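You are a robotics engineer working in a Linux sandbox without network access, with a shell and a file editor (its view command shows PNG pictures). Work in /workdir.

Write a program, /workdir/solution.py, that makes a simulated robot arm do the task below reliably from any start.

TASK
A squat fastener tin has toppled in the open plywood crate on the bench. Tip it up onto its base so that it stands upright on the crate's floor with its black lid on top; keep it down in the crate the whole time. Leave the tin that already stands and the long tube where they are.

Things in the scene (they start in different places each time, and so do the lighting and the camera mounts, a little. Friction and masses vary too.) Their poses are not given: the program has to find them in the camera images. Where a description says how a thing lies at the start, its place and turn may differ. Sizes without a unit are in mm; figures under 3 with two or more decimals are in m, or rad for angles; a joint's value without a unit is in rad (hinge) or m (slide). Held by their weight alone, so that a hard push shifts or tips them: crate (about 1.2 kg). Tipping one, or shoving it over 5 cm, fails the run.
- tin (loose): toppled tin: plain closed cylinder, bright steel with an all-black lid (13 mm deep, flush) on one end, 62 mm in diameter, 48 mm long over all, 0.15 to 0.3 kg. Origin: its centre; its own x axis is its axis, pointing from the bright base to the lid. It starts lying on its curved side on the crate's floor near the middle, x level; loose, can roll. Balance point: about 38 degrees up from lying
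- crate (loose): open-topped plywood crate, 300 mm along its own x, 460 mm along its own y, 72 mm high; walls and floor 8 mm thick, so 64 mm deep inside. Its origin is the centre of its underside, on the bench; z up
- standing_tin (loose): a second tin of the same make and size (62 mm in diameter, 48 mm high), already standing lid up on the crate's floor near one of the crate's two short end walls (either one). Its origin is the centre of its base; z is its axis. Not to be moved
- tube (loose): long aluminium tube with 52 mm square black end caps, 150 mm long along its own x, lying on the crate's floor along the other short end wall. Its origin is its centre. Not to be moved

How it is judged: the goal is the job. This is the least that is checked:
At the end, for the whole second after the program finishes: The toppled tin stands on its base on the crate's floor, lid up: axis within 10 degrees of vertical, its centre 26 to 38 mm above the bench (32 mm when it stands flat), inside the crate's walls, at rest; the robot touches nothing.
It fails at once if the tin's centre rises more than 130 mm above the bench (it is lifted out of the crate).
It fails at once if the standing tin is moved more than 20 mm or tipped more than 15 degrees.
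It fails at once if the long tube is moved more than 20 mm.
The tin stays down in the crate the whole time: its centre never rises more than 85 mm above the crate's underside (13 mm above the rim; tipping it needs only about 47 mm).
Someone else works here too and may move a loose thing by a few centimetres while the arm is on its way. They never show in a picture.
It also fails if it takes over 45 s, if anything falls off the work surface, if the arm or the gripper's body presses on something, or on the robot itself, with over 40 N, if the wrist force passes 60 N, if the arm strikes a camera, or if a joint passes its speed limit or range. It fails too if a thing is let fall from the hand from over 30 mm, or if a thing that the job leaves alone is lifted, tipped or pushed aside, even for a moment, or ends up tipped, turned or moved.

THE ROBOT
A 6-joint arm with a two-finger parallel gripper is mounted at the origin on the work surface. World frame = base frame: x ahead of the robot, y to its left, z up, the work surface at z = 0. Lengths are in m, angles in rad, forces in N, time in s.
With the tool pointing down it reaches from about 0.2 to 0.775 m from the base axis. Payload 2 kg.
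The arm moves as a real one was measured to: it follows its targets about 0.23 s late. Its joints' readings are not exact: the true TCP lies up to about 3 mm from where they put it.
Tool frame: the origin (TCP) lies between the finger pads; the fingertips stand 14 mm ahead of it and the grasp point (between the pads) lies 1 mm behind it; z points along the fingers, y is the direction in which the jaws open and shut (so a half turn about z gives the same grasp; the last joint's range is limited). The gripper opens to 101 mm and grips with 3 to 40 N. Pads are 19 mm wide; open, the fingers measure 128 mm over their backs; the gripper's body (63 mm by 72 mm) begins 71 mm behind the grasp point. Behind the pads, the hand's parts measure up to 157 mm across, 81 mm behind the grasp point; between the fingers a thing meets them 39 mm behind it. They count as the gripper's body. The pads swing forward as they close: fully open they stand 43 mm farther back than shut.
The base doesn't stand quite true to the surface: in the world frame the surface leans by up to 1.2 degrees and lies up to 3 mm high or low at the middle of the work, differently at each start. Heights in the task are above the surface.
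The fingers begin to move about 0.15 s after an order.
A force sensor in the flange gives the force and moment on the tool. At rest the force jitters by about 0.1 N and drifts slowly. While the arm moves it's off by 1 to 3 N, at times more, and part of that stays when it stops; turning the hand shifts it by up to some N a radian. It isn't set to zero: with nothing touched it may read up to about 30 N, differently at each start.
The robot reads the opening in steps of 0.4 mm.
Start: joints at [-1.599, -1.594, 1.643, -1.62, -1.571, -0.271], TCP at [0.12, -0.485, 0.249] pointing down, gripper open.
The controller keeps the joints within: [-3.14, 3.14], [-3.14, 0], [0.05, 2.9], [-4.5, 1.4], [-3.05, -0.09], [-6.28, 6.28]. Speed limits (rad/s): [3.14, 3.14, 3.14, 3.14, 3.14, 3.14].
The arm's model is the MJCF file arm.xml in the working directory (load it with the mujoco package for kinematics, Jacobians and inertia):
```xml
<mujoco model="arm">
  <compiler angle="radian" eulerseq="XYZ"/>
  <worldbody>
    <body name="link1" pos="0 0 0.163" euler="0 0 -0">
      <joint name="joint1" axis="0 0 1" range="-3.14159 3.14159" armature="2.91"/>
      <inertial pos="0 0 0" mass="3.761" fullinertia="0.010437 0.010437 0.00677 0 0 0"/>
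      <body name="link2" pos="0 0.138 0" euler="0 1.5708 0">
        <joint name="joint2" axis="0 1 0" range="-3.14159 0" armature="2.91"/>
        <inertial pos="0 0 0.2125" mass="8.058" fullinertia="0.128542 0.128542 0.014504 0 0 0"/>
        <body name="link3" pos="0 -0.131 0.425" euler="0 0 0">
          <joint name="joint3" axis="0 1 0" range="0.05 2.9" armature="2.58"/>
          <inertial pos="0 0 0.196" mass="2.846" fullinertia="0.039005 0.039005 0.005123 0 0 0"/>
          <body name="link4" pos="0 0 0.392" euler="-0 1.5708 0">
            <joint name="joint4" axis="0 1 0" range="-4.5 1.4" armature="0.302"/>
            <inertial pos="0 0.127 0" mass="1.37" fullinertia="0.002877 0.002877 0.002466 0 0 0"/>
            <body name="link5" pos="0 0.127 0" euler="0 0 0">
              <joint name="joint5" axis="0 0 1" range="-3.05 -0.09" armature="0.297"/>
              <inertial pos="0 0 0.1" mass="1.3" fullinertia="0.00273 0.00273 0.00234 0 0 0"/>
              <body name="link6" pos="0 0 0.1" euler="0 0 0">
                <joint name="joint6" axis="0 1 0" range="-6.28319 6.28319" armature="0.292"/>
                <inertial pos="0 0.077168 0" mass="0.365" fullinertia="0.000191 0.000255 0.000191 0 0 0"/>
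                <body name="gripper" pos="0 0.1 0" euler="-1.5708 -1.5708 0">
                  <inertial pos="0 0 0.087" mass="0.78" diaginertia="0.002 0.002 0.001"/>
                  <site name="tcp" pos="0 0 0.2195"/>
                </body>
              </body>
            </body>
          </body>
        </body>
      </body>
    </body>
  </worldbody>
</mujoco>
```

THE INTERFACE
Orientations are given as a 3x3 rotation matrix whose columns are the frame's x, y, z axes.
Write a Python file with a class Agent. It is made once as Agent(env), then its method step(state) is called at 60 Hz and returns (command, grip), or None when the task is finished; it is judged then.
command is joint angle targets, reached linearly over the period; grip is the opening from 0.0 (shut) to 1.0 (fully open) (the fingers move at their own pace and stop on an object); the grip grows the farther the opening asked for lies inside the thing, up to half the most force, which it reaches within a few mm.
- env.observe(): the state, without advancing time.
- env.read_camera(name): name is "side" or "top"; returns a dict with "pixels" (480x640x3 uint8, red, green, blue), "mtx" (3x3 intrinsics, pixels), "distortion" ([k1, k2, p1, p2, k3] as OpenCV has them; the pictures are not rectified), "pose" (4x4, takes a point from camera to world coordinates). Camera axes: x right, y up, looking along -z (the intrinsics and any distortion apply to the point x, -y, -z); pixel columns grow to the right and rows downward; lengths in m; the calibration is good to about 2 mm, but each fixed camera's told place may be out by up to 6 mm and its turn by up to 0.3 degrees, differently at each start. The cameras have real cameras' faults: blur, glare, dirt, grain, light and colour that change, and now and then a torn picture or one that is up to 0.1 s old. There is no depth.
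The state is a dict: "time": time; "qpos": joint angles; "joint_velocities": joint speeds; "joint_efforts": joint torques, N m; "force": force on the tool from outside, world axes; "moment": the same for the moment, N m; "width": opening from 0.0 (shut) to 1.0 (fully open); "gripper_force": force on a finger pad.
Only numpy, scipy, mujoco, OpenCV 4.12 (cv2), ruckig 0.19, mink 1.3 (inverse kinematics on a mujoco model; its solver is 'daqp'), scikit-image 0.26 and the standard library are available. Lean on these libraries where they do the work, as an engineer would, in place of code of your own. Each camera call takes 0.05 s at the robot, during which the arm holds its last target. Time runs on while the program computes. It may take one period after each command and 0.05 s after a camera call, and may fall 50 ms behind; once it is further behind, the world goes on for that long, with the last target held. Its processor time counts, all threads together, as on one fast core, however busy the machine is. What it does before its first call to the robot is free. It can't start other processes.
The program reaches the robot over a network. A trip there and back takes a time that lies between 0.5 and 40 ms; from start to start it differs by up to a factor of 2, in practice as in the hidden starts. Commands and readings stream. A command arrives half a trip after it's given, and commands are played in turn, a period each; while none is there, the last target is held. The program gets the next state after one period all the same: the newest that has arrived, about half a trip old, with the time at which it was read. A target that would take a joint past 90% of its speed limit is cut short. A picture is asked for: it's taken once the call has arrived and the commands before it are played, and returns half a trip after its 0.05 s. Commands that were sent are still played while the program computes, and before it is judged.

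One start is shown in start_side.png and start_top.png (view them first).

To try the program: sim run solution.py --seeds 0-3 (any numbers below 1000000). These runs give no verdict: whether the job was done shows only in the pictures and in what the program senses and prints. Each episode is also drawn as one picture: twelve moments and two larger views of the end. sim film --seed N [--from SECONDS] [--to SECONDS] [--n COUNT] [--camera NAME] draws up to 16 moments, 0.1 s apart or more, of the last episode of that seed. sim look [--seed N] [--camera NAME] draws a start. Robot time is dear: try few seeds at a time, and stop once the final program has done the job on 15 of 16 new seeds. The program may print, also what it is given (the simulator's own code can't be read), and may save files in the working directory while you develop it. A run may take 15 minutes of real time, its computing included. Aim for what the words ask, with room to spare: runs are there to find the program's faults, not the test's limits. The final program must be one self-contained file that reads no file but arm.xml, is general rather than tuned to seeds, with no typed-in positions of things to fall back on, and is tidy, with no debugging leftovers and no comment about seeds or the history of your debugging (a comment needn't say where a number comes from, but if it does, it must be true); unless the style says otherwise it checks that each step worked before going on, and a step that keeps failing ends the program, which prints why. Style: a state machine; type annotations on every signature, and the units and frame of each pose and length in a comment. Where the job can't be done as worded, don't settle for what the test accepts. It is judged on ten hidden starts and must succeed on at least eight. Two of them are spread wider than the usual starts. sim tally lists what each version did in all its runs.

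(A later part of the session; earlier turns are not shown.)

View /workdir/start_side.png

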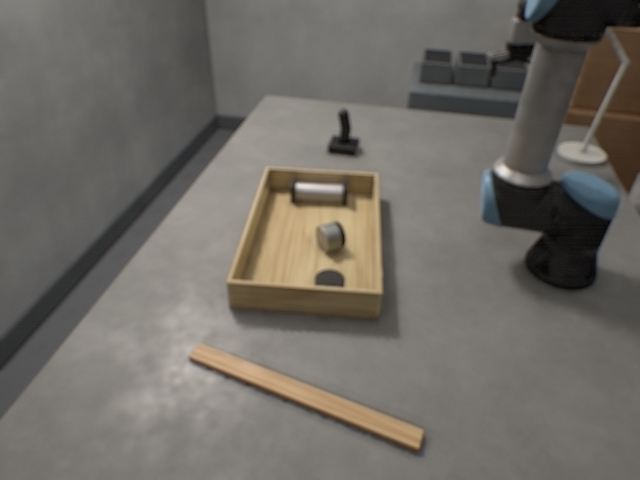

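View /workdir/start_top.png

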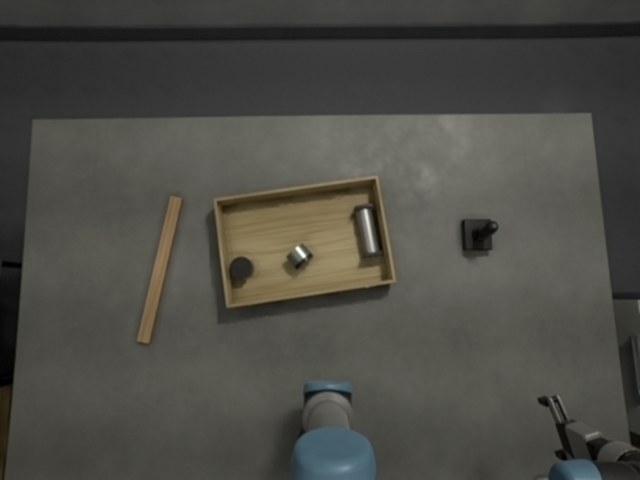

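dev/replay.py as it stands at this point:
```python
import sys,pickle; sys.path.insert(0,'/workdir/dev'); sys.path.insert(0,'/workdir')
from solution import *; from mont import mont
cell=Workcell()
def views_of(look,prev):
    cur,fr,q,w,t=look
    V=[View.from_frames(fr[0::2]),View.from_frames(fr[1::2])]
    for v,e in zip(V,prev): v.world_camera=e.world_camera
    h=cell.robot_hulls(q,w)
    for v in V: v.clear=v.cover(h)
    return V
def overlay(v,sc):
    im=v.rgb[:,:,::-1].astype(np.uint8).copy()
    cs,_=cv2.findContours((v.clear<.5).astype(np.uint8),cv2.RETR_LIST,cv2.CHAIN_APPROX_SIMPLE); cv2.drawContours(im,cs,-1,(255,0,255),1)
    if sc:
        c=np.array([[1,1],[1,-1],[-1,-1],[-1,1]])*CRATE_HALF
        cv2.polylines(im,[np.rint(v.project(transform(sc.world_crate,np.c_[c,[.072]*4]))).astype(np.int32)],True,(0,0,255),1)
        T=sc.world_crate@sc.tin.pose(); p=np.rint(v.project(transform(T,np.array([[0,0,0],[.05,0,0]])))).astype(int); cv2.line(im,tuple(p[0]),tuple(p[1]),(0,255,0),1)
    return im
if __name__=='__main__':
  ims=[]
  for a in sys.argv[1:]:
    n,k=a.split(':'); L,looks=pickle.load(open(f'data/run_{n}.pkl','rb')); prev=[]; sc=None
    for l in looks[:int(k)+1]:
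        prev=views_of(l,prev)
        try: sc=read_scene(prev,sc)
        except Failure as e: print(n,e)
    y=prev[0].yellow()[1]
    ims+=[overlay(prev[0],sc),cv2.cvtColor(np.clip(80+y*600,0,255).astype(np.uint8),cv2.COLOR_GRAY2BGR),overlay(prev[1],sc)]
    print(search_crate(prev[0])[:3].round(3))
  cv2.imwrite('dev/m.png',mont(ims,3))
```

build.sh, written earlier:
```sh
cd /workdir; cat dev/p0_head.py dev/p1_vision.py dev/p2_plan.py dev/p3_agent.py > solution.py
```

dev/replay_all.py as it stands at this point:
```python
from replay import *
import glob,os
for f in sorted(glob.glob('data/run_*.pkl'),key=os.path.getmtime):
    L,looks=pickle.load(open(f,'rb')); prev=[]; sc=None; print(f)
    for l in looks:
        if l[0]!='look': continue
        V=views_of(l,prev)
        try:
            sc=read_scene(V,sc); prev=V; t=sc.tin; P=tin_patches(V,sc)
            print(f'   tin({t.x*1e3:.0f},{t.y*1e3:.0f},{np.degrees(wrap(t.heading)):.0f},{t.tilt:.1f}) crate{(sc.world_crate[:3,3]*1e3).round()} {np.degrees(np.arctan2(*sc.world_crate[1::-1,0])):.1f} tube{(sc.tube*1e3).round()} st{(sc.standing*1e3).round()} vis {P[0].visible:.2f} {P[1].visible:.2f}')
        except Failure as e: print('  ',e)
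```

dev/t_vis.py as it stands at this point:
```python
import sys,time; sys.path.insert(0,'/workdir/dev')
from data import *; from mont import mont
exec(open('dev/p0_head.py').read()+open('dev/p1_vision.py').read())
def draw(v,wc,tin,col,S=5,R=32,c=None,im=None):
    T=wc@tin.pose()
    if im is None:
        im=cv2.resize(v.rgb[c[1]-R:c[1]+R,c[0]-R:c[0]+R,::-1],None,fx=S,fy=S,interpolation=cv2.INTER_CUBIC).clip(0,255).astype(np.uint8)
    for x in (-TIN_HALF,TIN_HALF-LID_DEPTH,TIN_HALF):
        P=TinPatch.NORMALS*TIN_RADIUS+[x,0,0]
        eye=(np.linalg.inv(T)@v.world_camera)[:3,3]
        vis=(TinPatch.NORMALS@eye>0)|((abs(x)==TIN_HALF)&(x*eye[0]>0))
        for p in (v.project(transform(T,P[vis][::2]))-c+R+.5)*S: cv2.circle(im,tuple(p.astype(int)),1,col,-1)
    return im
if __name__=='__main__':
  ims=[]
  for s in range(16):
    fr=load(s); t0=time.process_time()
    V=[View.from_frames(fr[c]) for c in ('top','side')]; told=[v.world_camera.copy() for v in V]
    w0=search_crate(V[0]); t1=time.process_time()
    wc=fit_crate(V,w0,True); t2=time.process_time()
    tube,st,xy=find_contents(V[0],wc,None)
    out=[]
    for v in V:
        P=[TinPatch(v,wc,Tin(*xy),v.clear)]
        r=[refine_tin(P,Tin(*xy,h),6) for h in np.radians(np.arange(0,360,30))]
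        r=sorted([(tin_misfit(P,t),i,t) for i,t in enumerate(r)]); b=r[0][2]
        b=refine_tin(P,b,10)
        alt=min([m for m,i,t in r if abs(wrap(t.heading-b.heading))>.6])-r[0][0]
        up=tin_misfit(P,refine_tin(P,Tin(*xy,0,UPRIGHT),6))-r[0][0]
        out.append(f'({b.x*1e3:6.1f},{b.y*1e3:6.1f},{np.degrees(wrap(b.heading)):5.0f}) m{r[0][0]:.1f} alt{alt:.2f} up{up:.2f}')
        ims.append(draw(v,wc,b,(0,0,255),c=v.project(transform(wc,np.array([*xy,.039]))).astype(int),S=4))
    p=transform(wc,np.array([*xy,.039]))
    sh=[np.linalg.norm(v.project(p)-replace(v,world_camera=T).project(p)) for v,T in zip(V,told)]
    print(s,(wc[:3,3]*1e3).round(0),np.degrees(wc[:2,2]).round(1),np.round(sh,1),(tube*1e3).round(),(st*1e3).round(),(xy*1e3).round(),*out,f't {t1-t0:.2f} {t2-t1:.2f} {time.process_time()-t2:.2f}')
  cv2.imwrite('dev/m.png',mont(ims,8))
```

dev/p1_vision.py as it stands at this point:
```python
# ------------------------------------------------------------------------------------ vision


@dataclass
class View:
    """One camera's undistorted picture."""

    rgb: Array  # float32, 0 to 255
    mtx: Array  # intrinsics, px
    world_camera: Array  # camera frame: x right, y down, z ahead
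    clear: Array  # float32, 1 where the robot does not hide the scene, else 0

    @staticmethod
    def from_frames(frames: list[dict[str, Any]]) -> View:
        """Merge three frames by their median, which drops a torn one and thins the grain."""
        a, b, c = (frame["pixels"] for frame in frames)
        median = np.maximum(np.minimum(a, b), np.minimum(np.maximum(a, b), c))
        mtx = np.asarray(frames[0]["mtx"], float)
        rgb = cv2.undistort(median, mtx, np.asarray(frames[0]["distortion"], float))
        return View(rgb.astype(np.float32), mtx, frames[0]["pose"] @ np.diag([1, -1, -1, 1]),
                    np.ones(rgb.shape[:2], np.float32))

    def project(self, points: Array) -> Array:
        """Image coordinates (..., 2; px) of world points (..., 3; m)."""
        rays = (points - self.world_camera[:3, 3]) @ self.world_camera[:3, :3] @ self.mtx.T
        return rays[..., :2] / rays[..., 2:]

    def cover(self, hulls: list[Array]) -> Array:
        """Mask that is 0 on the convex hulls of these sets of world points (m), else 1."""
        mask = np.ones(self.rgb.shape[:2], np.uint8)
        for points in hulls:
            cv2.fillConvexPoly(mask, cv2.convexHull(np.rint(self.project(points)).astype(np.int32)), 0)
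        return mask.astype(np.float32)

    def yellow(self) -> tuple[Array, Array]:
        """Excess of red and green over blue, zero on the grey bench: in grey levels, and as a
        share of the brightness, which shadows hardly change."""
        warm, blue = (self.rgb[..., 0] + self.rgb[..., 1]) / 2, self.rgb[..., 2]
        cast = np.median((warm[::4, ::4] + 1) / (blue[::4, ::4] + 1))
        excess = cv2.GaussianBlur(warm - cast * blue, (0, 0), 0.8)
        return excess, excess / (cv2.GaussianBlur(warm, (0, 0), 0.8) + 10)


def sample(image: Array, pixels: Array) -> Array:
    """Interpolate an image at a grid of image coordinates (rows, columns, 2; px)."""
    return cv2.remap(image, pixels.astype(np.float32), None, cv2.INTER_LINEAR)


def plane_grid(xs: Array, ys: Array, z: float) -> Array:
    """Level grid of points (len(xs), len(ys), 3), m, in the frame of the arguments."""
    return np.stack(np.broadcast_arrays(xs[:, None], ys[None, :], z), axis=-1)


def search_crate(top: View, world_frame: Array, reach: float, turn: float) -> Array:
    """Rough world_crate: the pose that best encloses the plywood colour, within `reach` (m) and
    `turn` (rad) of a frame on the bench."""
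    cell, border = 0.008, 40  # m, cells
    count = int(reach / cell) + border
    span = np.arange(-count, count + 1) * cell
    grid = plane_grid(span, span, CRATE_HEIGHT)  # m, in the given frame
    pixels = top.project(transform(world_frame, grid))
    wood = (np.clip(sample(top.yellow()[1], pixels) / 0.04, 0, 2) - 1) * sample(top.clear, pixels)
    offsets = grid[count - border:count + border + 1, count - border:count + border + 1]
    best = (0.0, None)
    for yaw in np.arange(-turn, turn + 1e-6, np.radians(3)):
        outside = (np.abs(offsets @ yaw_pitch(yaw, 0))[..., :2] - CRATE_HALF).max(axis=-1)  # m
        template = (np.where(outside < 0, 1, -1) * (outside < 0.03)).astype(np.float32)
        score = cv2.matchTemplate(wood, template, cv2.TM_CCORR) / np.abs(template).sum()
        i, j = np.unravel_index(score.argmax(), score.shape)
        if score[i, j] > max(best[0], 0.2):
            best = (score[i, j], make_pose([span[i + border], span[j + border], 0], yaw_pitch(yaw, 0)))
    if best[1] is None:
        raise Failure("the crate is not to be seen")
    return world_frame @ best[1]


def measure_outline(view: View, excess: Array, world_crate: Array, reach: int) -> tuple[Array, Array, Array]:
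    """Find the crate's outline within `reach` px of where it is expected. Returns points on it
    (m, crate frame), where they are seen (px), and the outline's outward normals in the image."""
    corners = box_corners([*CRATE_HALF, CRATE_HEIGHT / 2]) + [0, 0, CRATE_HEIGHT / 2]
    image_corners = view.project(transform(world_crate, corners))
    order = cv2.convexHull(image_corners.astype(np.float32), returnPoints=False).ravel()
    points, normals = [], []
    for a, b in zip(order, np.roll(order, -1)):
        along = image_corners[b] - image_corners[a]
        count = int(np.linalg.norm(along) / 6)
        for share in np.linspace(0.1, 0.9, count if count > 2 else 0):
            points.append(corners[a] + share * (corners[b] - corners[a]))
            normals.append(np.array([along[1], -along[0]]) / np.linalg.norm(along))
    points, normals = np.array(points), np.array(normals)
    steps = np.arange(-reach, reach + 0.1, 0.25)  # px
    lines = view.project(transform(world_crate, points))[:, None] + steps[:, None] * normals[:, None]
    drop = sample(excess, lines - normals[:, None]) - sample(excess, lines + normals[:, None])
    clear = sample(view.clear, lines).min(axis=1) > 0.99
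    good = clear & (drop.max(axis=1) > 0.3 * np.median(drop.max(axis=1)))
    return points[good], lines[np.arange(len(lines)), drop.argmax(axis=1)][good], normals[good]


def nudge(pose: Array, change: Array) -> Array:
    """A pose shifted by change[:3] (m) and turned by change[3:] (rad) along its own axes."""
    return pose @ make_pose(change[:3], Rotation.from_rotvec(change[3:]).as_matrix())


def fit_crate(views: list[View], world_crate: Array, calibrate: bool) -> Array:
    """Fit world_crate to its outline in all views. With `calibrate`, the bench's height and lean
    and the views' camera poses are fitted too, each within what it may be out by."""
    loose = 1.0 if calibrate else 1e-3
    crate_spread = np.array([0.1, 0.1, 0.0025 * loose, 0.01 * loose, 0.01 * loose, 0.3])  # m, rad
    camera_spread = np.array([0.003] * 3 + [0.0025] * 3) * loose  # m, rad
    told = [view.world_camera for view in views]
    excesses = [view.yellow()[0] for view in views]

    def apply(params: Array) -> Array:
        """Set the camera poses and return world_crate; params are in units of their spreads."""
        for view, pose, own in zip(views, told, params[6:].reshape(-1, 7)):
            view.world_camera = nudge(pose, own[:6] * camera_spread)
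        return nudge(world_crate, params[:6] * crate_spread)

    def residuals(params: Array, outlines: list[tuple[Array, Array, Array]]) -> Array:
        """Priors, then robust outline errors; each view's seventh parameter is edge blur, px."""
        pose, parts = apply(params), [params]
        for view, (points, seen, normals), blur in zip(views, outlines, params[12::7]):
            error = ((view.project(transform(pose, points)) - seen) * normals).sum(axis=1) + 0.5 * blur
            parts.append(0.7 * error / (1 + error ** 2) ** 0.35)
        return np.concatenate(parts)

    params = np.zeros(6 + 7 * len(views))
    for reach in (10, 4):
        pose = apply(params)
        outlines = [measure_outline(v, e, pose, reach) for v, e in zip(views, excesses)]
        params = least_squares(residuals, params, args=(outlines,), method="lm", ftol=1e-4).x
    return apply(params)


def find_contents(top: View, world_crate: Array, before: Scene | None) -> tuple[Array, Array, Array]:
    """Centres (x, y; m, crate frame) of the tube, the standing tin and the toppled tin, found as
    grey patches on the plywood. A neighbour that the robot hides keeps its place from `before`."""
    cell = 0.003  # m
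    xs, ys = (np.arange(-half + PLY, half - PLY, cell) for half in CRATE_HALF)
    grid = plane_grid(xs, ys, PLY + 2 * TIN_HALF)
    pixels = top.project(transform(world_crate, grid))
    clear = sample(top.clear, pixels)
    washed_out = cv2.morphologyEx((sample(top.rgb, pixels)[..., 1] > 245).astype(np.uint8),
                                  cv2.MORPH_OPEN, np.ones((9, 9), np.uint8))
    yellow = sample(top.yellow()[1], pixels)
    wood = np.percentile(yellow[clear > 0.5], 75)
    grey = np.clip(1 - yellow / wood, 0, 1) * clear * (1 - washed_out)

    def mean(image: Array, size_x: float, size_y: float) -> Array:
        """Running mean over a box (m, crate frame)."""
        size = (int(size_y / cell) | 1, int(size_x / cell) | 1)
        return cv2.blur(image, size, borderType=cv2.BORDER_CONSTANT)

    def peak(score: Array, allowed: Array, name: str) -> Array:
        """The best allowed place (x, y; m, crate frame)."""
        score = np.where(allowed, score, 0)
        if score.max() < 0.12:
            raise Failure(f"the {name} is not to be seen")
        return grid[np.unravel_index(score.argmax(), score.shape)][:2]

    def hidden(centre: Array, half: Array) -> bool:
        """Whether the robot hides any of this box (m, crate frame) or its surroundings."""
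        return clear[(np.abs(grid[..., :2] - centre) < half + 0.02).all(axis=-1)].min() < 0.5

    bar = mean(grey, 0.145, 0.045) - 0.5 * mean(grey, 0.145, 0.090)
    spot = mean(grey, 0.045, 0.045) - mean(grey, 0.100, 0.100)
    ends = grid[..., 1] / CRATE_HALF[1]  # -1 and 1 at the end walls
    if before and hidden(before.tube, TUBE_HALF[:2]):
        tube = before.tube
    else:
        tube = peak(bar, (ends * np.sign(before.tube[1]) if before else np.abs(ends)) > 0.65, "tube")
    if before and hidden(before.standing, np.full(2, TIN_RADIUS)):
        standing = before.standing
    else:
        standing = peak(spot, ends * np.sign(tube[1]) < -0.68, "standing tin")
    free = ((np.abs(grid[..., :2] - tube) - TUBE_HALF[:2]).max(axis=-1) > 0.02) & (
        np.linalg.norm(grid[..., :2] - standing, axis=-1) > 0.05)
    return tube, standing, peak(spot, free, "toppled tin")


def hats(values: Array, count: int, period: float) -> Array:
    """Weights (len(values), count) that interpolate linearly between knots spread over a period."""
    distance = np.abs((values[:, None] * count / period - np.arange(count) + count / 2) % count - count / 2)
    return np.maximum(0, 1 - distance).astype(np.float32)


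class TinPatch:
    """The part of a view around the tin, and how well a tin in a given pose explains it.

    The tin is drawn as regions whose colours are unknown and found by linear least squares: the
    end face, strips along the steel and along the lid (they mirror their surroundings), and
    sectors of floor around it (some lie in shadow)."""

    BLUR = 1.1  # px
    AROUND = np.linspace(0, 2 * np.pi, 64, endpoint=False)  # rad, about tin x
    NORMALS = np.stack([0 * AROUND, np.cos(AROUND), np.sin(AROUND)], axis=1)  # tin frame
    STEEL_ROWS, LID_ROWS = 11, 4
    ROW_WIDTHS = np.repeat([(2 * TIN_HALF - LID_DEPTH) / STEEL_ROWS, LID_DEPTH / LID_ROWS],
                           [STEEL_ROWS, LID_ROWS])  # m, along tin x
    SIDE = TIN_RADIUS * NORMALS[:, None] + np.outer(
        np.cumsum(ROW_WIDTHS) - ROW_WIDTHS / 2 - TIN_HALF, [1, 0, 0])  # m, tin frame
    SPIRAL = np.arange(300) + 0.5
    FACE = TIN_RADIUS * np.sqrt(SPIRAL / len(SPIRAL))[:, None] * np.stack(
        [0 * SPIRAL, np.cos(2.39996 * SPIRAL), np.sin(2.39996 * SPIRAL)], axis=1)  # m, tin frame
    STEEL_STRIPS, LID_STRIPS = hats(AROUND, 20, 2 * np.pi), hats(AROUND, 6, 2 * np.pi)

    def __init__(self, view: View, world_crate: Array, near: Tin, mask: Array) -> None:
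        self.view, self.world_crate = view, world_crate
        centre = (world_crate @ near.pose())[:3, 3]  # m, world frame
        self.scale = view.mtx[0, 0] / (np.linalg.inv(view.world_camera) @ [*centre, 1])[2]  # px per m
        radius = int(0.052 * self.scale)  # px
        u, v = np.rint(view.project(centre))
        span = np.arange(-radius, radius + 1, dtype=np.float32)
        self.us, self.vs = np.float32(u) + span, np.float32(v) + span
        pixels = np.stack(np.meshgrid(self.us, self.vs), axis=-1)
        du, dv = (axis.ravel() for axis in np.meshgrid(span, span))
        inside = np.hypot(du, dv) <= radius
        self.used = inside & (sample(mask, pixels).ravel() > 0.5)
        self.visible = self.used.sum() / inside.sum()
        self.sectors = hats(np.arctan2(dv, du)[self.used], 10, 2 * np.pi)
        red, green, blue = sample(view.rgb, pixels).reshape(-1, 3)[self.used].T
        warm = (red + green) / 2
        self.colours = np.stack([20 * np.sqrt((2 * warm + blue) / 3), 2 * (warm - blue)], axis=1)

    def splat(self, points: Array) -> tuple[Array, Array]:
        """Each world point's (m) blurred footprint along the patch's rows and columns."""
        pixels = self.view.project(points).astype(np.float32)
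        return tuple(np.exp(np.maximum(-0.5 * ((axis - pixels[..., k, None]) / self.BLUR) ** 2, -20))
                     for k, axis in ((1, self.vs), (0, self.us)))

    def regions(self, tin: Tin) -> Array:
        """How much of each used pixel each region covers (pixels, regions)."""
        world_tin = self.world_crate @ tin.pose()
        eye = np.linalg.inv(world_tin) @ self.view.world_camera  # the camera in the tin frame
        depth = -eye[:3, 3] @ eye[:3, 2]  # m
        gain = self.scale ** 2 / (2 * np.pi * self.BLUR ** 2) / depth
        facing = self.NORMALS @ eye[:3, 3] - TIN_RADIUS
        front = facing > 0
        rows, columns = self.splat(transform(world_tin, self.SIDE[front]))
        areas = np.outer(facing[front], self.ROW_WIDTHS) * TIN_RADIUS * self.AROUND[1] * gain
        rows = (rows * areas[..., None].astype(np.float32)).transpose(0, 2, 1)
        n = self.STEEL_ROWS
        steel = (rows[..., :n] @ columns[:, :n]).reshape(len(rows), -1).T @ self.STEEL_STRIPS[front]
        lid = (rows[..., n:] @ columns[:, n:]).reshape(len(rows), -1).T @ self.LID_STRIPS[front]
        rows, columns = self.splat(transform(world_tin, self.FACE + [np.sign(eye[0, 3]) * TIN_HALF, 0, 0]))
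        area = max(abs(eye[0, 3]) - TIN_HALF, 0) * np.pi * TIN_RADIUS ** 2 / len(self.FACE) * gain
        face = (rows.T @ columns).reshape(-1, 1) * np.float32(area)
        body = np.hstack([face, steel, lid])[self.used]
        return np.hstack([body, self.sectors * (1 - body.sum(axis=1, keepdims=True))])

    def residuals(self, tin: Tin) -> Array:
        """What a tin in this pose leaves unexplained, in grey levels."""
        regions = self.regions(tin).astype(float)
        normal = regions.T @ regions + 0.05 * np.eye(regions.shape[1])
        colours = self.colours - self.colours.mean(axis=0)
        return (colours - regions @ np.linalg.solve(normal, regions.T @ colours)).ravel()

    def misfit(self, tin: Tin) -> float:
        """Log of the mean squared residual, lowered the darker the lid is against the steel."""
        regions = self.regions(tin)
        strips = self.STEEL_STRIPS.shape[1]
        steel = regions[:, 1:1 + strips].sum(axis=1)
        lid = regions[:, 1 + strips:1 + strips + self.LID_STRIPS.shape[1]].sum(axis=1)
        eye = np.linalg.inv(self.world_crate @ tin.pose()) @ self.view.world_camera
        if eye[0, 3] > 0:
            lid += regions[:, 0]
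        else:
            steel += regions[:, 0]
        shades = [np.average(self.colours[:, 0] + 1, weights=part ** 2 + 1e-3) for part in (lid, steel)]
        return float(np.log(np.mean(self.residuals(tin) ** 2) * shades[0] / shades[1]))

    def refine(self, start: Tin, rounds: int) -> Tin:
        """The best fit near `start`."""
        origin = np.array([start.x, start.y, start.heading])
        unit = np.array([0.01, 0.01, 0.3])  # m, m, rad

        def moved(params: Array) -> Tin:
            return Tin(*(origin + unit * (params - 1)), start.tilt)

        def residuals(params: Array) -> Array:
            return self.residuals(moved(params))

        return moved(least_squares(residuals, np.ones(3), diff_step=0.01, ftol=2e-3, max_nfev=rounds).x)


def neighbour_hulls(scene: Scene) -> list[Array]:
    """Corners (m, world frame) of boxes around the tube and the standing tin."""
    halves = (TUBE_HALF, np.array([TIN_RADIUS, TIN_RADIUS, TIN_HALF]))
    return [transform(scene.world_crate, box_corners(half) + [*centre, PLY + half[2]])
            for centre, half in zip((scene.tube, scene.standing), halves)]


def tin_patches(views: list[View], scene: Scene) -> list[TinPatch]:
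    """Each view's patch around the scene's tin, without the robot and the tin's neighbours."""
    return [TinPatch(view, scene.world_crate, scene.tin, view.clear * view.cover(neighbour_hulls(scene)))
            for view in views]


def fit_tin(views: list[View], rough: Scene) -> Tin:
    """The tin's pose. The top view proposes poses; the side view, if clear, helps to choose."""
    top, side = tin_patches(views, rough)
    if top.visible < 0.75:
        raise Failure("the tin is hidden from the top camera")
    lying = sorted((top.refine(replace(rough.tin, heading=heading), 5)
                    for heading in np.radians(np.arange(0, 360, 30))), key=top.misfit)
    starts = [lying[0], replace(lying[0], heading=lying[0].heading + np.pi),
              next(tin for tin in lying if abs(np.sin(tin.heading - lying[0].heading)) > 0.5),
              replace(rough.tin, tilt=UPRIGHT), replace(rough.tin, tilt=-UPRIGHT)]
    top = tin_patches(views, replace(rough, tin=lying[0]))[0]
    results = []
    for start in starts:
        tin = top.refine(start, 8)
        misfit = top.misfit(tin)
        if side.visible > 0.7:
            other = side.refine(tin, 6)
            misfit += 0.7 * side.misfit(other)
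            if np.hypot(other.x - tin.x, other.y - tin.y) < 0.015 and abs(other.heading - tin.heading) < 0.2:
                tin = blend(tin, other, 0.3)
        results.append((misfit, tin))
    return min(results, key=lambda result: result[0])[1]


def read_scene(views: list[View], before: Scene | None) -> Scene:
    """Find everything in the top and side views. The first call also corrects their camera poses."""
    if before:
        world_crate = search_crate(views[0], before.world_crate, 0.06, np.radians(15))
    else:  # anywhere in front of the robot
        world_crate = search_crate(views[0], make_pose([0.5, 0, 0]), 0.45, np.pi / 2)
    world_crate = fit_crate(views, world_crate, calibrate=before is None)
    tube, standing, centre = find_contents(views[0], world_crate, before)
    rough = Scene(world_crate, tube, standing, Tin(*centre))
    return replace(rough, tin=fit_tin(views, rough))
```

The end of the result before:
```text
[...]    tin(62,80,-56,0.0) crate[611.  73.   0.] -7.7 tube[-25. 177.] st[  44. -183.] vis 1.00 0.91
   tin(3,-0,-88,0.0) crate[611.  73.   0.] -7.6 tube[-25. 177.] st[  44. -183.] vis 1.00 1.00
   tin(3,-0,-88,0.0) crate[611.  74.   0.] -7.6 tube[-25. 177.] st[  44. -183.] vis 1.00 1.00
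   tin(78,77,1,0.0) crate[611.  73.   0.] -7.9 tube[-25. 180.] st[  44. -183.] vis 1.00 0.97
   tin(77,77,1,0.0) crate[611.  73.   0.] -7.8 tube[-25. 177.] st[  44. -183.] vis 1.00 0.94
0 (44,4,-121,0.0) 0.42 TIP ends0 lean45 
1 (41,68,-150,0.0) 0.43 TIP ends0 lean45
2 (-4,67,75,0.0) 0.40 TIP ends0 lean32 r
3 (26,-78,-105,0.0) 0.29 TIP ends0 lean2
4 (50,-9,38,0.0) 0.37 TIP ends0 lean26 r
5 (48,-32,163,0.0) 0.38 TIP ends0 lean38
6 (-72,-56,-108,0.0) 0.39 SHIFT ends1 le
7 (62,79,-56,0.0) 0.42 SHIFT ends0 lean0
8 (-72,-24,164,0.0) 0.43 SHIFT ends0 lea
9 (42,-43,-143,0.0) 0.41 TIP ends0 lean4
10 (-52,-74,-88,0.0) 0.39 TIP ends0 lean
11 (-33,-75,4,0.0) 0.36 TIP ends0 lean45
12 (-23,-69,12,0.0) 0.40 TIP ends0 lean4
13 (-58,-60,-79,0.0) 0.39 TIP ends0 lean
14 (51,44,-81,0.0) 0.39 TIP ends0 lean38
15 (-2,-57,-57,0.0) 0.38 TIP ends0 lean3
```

```bash
cd /workdir; cat > dev/run.sh <<'E'
cd /workdir; sim run dev/logged.py --seeds $1 > dev/last.txt; cat dev/last.txt >> dev/all.txt; grep -vE "printed:|approach  |withdraw  |release  " dev/last.txt | sed 's/(forces smoothed.*limit)//'
E
sh dev/run.sh 7; sh dev/run.sh 9-15
```

```text
seed 7: ran (31.17 s, 1.38 s of it while the program computed)
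  peaks : {'wrist_N': 8.41, 'joint_speed': 0.41}
      0.0 look        dF 0.0 tin(62,79,-57,0.0) crate[611.  73.   0.] tube[-25. 177.] st[  44. -183.]
      0.0 choose_plan dF 0.2 SHIFT ends0 lean0 room15 goal(0,0,-90)
      3.0 look        dF 0.7 tin(62,80,-56,0.0) crate[611.  73.   0.] tube[-25. 177.] st[  44. -183.]
      3.0 choose_plan dF 0.9 SHIFT ends0 lean0 room15 goal(0,0,-90)
      3.9 descend     dF 1.8 
      7.6 grip        dF 9.3 w61.5 gf22
      8.7 carry       dF 6.8 w61.5 gf23
     10.3 set_down    dF11.9 drop7.1/7
     15.4 look        dF 0.2 tin(3,-0,-89,0.0) crate[611.  73.   0.] tube[-25. 177.] st[  44. -183.]
     15.4 choose_plan dF 0.6 TIP ends0 lean45 room20 goal(3,-0,-89)
     16.3 descend     dF 3.1 
     20.0 grip        dF 5.7 w61.5 gf22
     21.3 carry       dF 7.1 w61.5 gf23
     24.3 set_down    dF 9.1 drop6.0/13
    28.9 s: the tin stands upright, lid on top
     28.9 look        dF 0.2 tin(1,-3,5,1.6) crate[610.  73.   0.] tube[-25. 177.] st[  44. -183.]
    ID 1eb785
seed 7 drawn, picture: /workdir/pics/film_26_7.png
1 run
seed 9: ran (21.32 s, 0.92 s of it while the program computed)
  peaks : {'wrist_N': 8.54, 'joint_speed': 0.4}
      0.0 look        dF 0.0 tin(42,-42,-143,0.0) crate[511. 134.  -1.] tube[-28. 180.] st[ -70. -183.]
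      0.0 choose_plan dF 0.2 TIP ends0 lean45 room20 goal(0,-40,-143)
      2.6 look        dF 0.3 tin(42,-42,-143,0.0) crate[511. 134.  -1.] tube[-28. 180.] st[ -70. -183.]
      2.6 choose_plan dF 0.5 TIP ends0 lean45 room20 goal(0,-40,-143)
      3.5 descend     dF 1.4 
      7.8 grip        dF 6.2 w61.5 gf22
      9.1 carry       dF 8.1 w61.5 gf22
     12.9 set_down    dF11.9 drop16.7/13
    19.2 s: the tin stands upright, lid on top
     19.2 look        dF 0.3 tin(4,-35,-10,1.6) crate[510. 134.  -1.] tube[-28. 180.] st[ -70. -183.]
    ID 525611
seed 10: ran (19.87 s, 0.9 s of it while the program computed)
  peaks : {'wrist_N': 6.63, 'joint_speed': 0.41}
      0.0 look        dF 0.2 tin(-52,-74,-88,0.0) crate[557.  -6.  -0.] tube[  5. 180.] st[ -13. -180.]
      0.0 choose_plan dF 0.3 TIP ends0 lean38 room15 goal(-50,-80,-88)
      3.3 look        dF 0.4 tin(-53,-74,-88,0.0) crate[557.  -6.  -0.] tube[  5. 180.] st[ -13. -180.]
      3.3 choose_plan dF 0.9 TIP ends0 lean38 room15 goal(-50,-80,-88)
      4.2 descend     dF 1.4 
      7.6 grip        dF10.3 w61.5 gf20
      8.8 carry       dF 8.3 w61.5 gf22
     11.8 set_down    dF10.0 drop14.0/13
    17.9 s: the tin stands upright, lid on top
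     17.9 look        dF 0.2 tin(-52,-76,1,1.6) crate[557.  -6.  -0.] tube[  5. 180.] st[ -13. -180.]
    ID 14461e
seed 11: ran (21.27 s, 0.95 s of it while the program computed)
  peaks : {'wrist_N': 4.29, 'joint_speed': 0.4}
      0.0 look        dF 0.1 tin(-33,-75,3,0.0) crate[636. -89.   1.] tube[ 11. 177.] st[  68. -183.]
      0.0 choose_plan dF 0.2 TIP ends0 lean45 room20 goal(0,-80,3)
      2.5 look        dF 0.4 tin(-34,-75,3,0.0) crate[636. -89.   1.] tube[ 11. 177.] st[  68. -183.]
      2.5 choose_plan dF 0.5 TIP ends0 lean45 room20 goal(0,-80,3)
      3.2 descend     dF 1.8 
      6.8 grip        dF 9.2 w61.5 gf22
      8.1 carry       dF 8.3 w61.5 gf23
     12.8 set_down    dF 8.0 drop16.2/13
    19.2 s: the tin stands upright, lid on top
     19.2 look        dF 0.1 tin(2,-79,-1,1.6) crate[636. -89.   1.] tube[ 11. 177.] st[  68. -183.]
    ID 7668ef
seed 12: ran (21.35 s, 0.99 s of it while the program computed)
  peaks : {'wrist_N': 6.07, 'joint_speed': 0.41}
      0.0 look        dF 0.0 tin(-23,-69,13,0.0) crate[534.  15.   1.] tube[-37. 174.] st[  62. -180.]
      0.0 choose_plan dF 0.2 TIP ends0 lean45 room20 goal(0,-80,13)
      2.8 look        dF 0.3 tin(-24,-69,12,0.0) crate[534.  15.   1.] tube[-34. 174.] st[  62. -180.]
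      2.8 choose_plan dF 0.9 TIP ends0 lean45 room20 goal(0,-80,12)
      3.7 descend     dF 1.5 
      7.3 grip        dF 9.5 w61.5 gf21
      8.6 carry       dF 7.3 w61.5 gf23
     12.9 set_down    dF 9.4 drop12.7/13
    19.2 s: the tin stands upright, lid on top
     19.2 look        dF 0.2 tin(-1,-77,0,1.6) crate[535.  15.   1.] tube[-37. 174.] st[  62. -180.]
    ID e35460
seed 13: ran (19.09 s, 0.89 s of it while the program computed)
  peaks : {'wrist_N': 4.88, 'joint_speed': 0.4}
      0.0 look        dF 0.0 tin(-58,-60,-79,0.0) crate[709. -26.   1.] tube[-46. 183.] st[  59. -180.]
      0.0 choose_plan dF 0.1 TIP ends0 lean45 room15 goal(-58,-60,-109)
      2.4 look        dF 0.8 tin(-58,-61,-80,0.0) crate[709. -26.   1.] tube[-49. 180.] st[  59. -180.]
      2.4 choose_plan dF 1.2 TIP ends0 lean45 room15 goal(-58,-61,-110)
      3.2 descend     dF 1.5 
      6.4 grip        dF 6.5 w61.5 gf21
      7.6 carry       dF13.0 w61.5 gf23
     10.8 set_down    dF 9.1 drop15.1/13
    17.0 s: the tin stands upright, lid on top
     17.0 look        dF 0.2 tin(-57,-62,7,1.6) crate[709. -25.   1.] tube[-49. 180.] st[  62. -180.]
    ID c6378c
seed 14: ran (19.94 s, 0.89 s of it while the program computed)
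  peaks : {'wrist_N': 6.65, 'joint_speed': 0.4}
      0.0 look        dF 0.0 tin(51,44,-81,0.0) crate[ 507. -134.    1.] tube[ 11. 183.] st[  -7. -183.]
      0.0 choose_plan dF 0.1 TIP ends0 lean38 room12 goal(51,44,-81)
      2.5 look        dF 0.6 tin(52,43,-79,0.0) crate[ 507. -134.    1.] tube[ 11. 183.] st[  -7. -183.]
      2.5 choose_plan dF 1.1 TIP ends0 lean32 room12 goal(0,0,-109)
      3.4 descend     dF 1.5 
      6.8 grip        dF10.3 w61.5 gf21
      7.8 carry       dF 6.2 w61.5 gf22
     11.1 set_down    dF 9.4 drop18.1/13
    17.9 s: the tin stands upright, lid on top
     17.8 look        dF 0.2 tin(-4,4,1,1.6) crate[ 507. -135.    1.] tube[ 11. 183.] st[  -7. -183.]
    ID acad1f
seed 15: ran (19.12 s, 0.85 s of it while the program computed)
  peaks : {'wrist_N': 5.48, 'joint_speed': 0.41}
      0.0 look        dF 0.1 tin(-2,-57,-57,0.0) crate[520. 130.  -0.] tube[  5. 180.] st[ -10. -180.]
      0.0 choose_plan dF 0.2 TIP ends0 lean38 room20 goal(-2,-57,-57)
      2.5 look        dF 0.6 tin(-1,-57,-54,0.0) crate[520. 130.  -0.] tube[  5. 180.] st[ -10. -180.]
      2.5 choose_plan dF 0.7 TIP ends0 lean38 room20 goal(-1,-57,-54)
      3.3 descend     dF 1.6 
      6.6 grip        dF10.4 w61.5 gf20
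      7.9 carry       dF 9.9 w61.5 gf23
     10.9 set_down    dF 8.8 drop15.5/13
    17.1 s: the tin stands upright, lid on top
     17.1 look        dF 0.4 tin(-2,-60,2,1.6) crate[519. 130.  -0.] tube[  5. 180.] st[ -10. -180.]
    ID b0590c
seed 9 drawn, picture: /workdir/pics/film_33_9.png
seed 10 drawn, picture: /workdir/pics/film_33_10.png
seed 11 drawn, picture: /workdir/pics/film_33_11.png
seed 12 drawn, picture: /workdir/pics/film_33_12.png
seed 13 drawn, picture: /workdir/pics/film_33_13.png
seed 14 drawn, picture: /workdir/pics/film_33_14.png
seed 15 drawn, picture: /workdir/pics/film_33_15.png
7 run
```

```bash
cd /workdir; cat > dev/t_conf.py <<'E'
from replay import *
import glob,os
rng=np.random.default_rng(0); ims=[]
def unexpl(p,t):
    c=p.colours-p.colours.mean(0); r0=c-p.sectors@np.linalg.lstsq(p.sectors,c,rcond=None)[0]
    return np.sum(p.residuals(t)**2)/np.sum(r0**2)
for f in sorted(glob.glob('data/run_*.pkl'),key=os.path.getmtime):
    L,looks=pickle.load(open(f,'rb')); prev=[]; sc=None
    if not any(l[0]=='descend' for l in looks): continue
    for l in looks:
        V=views_of(l,prev)
        if l[0]=='look': sc=read_scene(V,sc); prev=V; continue
        print(f)
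        for v in V:
            c=v.project(sc.tin_position()).astype(int); ims.append(cv2.resize(overlay(v,None)[c[1]-50:c[1]+50,c[0]-50:c[0]+50],None,fx=3,fy=3))
        for k in range(2):
            o=[]
            for r in (0,.02,.02,.03,.03,.045,.045):
                a=rng.uniform(0,6.3); t=replace(sc.tin,x=sc.tin.x+r*np.cos(a),y=sc.tin.y+r*np.sin(a))
                p=tin_patches(V,replace(sc,tin=t))[k]
                if p.visible<.3: o.append(f'v{p.visible:.2f} ---------'); continue
                u=p.refine(t,8); o.append(f'v{p.visible:.2f} d{np.hypot(u.x-t.x,u.y-t.y)*1e3:2.0f} h{abs(np.degrees(u.heading-t.heading)):2.0f} u{unexpl(p,u):.2f}')
            print('  ',' | '.join(o))
cv2.imwrite('dev/m.png',mont(ims,6))
E
OPENBLAS_NUM_THREADS=1 python dev/t_conf.py
```

View /workdir/dev/m.png

```text
data/run_1eb785.pkl
   v0.00 --------- | v0.00 --------- | v0.00 --------- | v0.00 --------- | v0.00 --------- | v0.00 --------- | v0.02 ---------
   v0.91 d 6 h 5 u0.12 | v0.94 d 5 h17 u0.49 | v0.97 d13 h 7 u0.14 | v1.00 d23 h16 u0.24 | v0.95 d17 h 5 u0.27 | v0.99 d 9 h 5 u0.39 | v0.94 d 1 h26 u0.52
data/run_1eb785.pkl
   v0.52 d 1 h 0 u0.05 | v0.76 d15 h 1 u0.19 | v0.36 d14 h 1 u0.08 | v0.46 d 4 h12 u0.14 | v0.86 d 5 h 3 u0.54 | v0.80 d 7 h15 u0.29 | v0.59 d 7 h 0 u0.16
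   v1.00 d 3 h 5 u0.08 | v1.00 d18 h 6 u0.12 | v1.00 d19 h10 u0.13 | v1.00 d21 h22 u0.33 | v1.00 d11 h11 u0.31 | v1.00 d 8 h 1 u0.38 | v1.00 d 7 h 1 u0.39
data/run_e35460.pkl
   v0.80 d 1 h 1 u0.14 | v0.77 d11 h 7 u0.45 | v0.69 d 7 h 8 u0.38 | v0.96 d10 h 6 u0.60 | v0.51 d10 h31 u0.41 | v0.43 d11 h 1 u0.50 | v0.83 d 3 h12 u0.25
   v0.95 d 2 h 0 u0.10 | v1.00 d14 h 3 u0.35 | v0.86 d15 h11 u0.26 | v0.81 d11 h 3 u0.53 | v1.00 d11 h 3 u0.19 | v1.00 d 9 h 1 u0.21 | v1.00 d12 h 3 u0.15
data/run_14461e.pkl
   v0.68 d 1 h 1 u0.06 | v0.88 d11 h 1 u0.31 | v0.82 d 8 h 1 u0.22 | v0.42 d14 h13 u0.10 | v0.99 d 5 h 2 u0.56 | v0.26 --------- | v0.84 d 6 h 9 u0.38
   v0.78 d 4 h 3 u0.13 | v0.69 d21 h 0 u0.08 | v0.86 d10 h 8 u0.22 | v0.65 d28 h 2 u0.28 | v0.82 d 9 h21 u0.15 | v0.97 d 5 h24 u0.38 | v0.92 d10 h40 u0.49
data/run_7668ef.pkl
   v0.98 d 1 h 1 u0.09 | v0.97 d13 h 3 u0.05 | v0.91 d13 h 4 u0.13 | v0.68 d 7 h16 u0.38 | v1.00 d 6 h 5 u0.71 | v0.78 d 7 h 3 u0.52 | v0.51 d11 h12 u0.27
   v0.96 d 4 h 1 u0.12 | v0.99 d 7 h 4 u0.14 | v0.98 d14 h 4 u0.26 | v0.97 d 5 h 6 u0.26 | v0.82 d 8 h 9 u0.30 | v1.00 d12 h16 u0.43 | v0.92 d 7 h 9 u0.25
data/run_525611.pkl
   v0.47 d 3 h 1 u0.05 | v0.55 d16 h 6 u0.11 | v0.32 d 7 h 0 u0.17 | v0.68 d 8 h 5 u0.77 | v0.16 --------- | v0.20 --------- | v0.01 ---------
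   v1.00 d 5 h 1 u0.05 | v1.00 d 6 h11 u0.25 | v0.98 d10 h 8 u0.27 | v0.94 d12 h10 u0.11 | v0.95 d18 h 7 u0.57 | v0.92 d12 h12 u0.40 | v0.93 d 6 h11 u0.25
data/run_b0590c.pkl
   v0.55 d 1 h 2 u0.09 | v0.38 d13 h 4 u0.11 | v0.39 d12 h 5 u0.10 | v0.26 --------- | v0.58 d 9 h 0 u0.13 | v0.15 --------- | v0.11 ---------
   v0.94 d 3 h 2 u0.16 | v0.99 d18 h 8 u0.14 | v0.92 d23 h 0 u0.08 | v0.99 d18 h25 u0.34 | v0.99 d19 h25 u0.29 | v1.00 d14 h18 u0.57 | v1.00 d 1 h24 u0.83
data/run_acad1f.pkl
   v0.72 d 3 h 0 u0.09 | v0.48 d16 h 2 u0.07 | v0.74 d 3 h 1 u0.25 | v1.00 d 6 h 8 u0.77 | v0.36 d 4 h 7 u0.68 | v0.33 d 5 h18 u0.45 | v1.00 d12 h 6 u0.52
   v0.99 d 4 h 1 u0.15 | v0.96 d 7 h23 u0.35 | v1.00 d13 h12 u0.26 | v0.98 d 4 h 3 u0.48 | v1.00 d29 h10 u0.11 | v1.00 d12 h30 u0.45 | v0.99 d 9 h10 u0.53
data/run_c6378c.pkl
   v0.76 d 3 h 3 u0.05 | v0.77 d 0 h 4 u0.17 | v0.52 d 3 h20 u0.44 | v0.75 d 7 h 8 u0.12 | v0.58 d12 h 3 u0.25 | v0.83 d 1 h16 u0.37 | v0.32 d 4 h 2 u0.29
   v1.00 d 6 h 5 u0.10 | v1.00 d11 h 8 u0.11 | v1.00 d11 h 8 u0.11 | v0.92 d 9 h 3 u0.56 | v1.00 d20 h 4 u0.34 | v1.00 d12 h40 u0.26 | v1.00 d12 h40 u0.24
```

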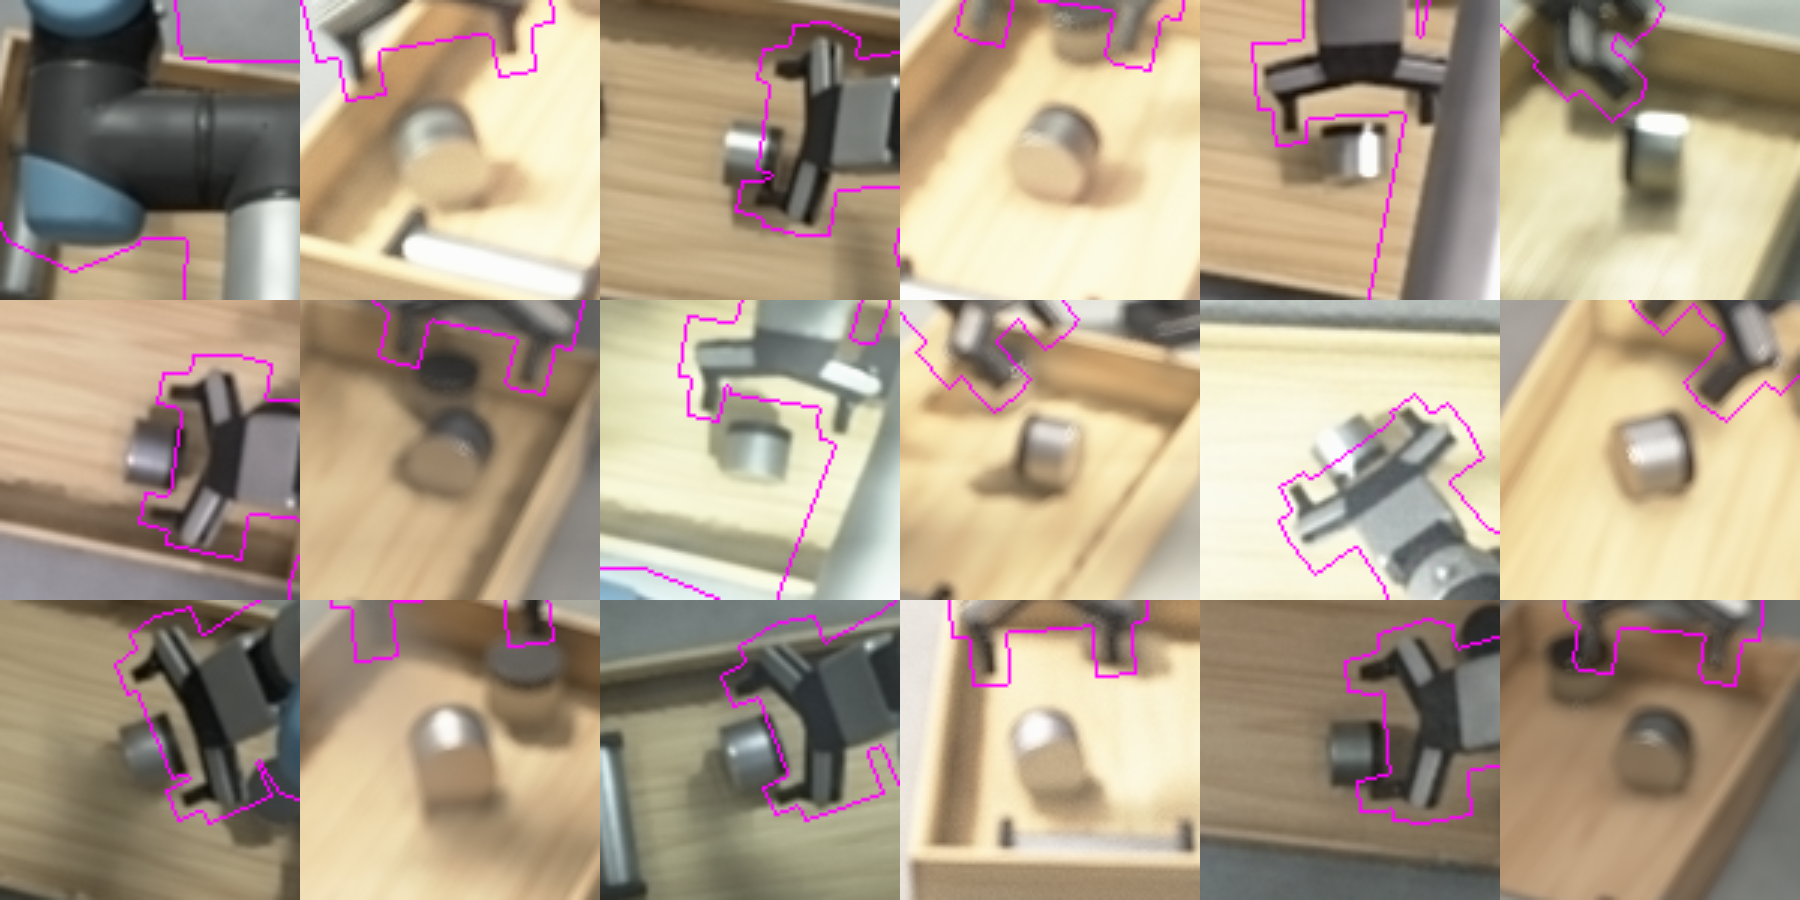

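```bash
cd /workdir; python - <<'E'
s=open('dev/p1_vision.py').read()
s=s.replace('''def read_scene(''','''def likeness(before: View, now: View, centre: Array) -> float | None:
    """Correlation of the detail that two pictures from one camera show within a tin's size of a
    point (m, world frame); None if the robot hides too much of it."""
    span = np.linspace(-0.07, 0.07, 57)  # m, across the line of sight
    offsets = plane_grid(span, span, 0.0)
    pixels = now.project(centre + offsets @ now.world_camera[:3, :3].T)
    clear = sample(before.clear * now.clear, pixels)
    near = np.linalg.norm(offsets, axis=-1) < 0.04
    if clear[near].mean() < 0.5:
        return None
    details = []
    for view in (before, now):
        shade = np.sqrt(sample(view.rgb, pixels).mean(axis=-1)) * clear
        fine, coarse = (cv2.GaussianBlur(shade, (0, 0), sigma) / (cv2.GaussianBlur(clear, (0, 0), sigma) + 1e-6)
                        for sigma in (1, 5))
        details.append((fine - coarse)[near & (clear > 0.99)])
    return float(np.corrcoef(details)[0, 1])


def read_scene(''')
open('dev/p1_vision.py','w').write(s)
E
sh dev/build.sh; cat > dev/t_conf.py <<'E'
from replay import *
import glob,os
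rng=np.random.default_rng(0)
for f in sorted(glob.glob('data/run_*.pkl'),key=os.path.getmtime):
    L,looks=pickle.load(open(f,'rb')); prev=[]; sc=None
    if not any(l[0]=='descend' for l in looks): continue
    for l in looks:
        V=views_of(l,prev)
        if l[0]=='look': sc=read_scene(V,sc); prev=V; continue
        o=[]
        for b,v in zip(prev,V):
            c=sc.tin_position(); r0=likeness(b,v,c)
            if r0 is None: o.append('-'); continue
            m=[]
            for r in (.01,.02,.03):
                x=[]
                for a in np.arange(0,6.2,.4):
                    d=v.project(c+[r*np.cos(a),r*np.sin(a),0])-v.project(c)
                    x.append(likeness(replace(b,rgb=cv2.warpAffine(b.rgb,np.float32([[1,0,d[0]],[0,1,d[1]]]),(640,480))),v,c))
                m.append(max(x))
            o.append(f'{r0:.2f} moved {np.round(m,2)}')
        print(f[9:15],' | '.join(o))
E
OPENBLAS_NUM_THREADS=1 python dev/t_conf.py
```

```text
1eb785 - | 0.93 moved [0.78 0.34 0.12]
1eb785 1.00 moved [0.75 0.44 0.24] | 0.99 moved [0.7  0.28 0.18]
e35460 0.97 moved [0.49 0.33 0.21] | 0.96 moved [0.85 0.64 0.43]
14461e 0.99 moved [0.71 0.41 0.29] | 0.99 moved [0.77 0.35 0.23]
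7668ef 0.99 moved [0.54 0.23 0.25] | 0.96 moved [0.83 0.48 0.31]
525611 - | 0.99 moved [0.73 0.29 0.09]
b0590c 0.89 moved [0.76 0.56 0.21] | 0.93 moved [0.73 0.38 0.12]
acad1f 0.96 moved [0.66 0.34 0.11] | 0.98 moved [0.86 0.58 0.33]
c6378c 1.00 moved [0.59 0.38 0.31] | 1.00 moved [0.74 0.33 0.09]
```

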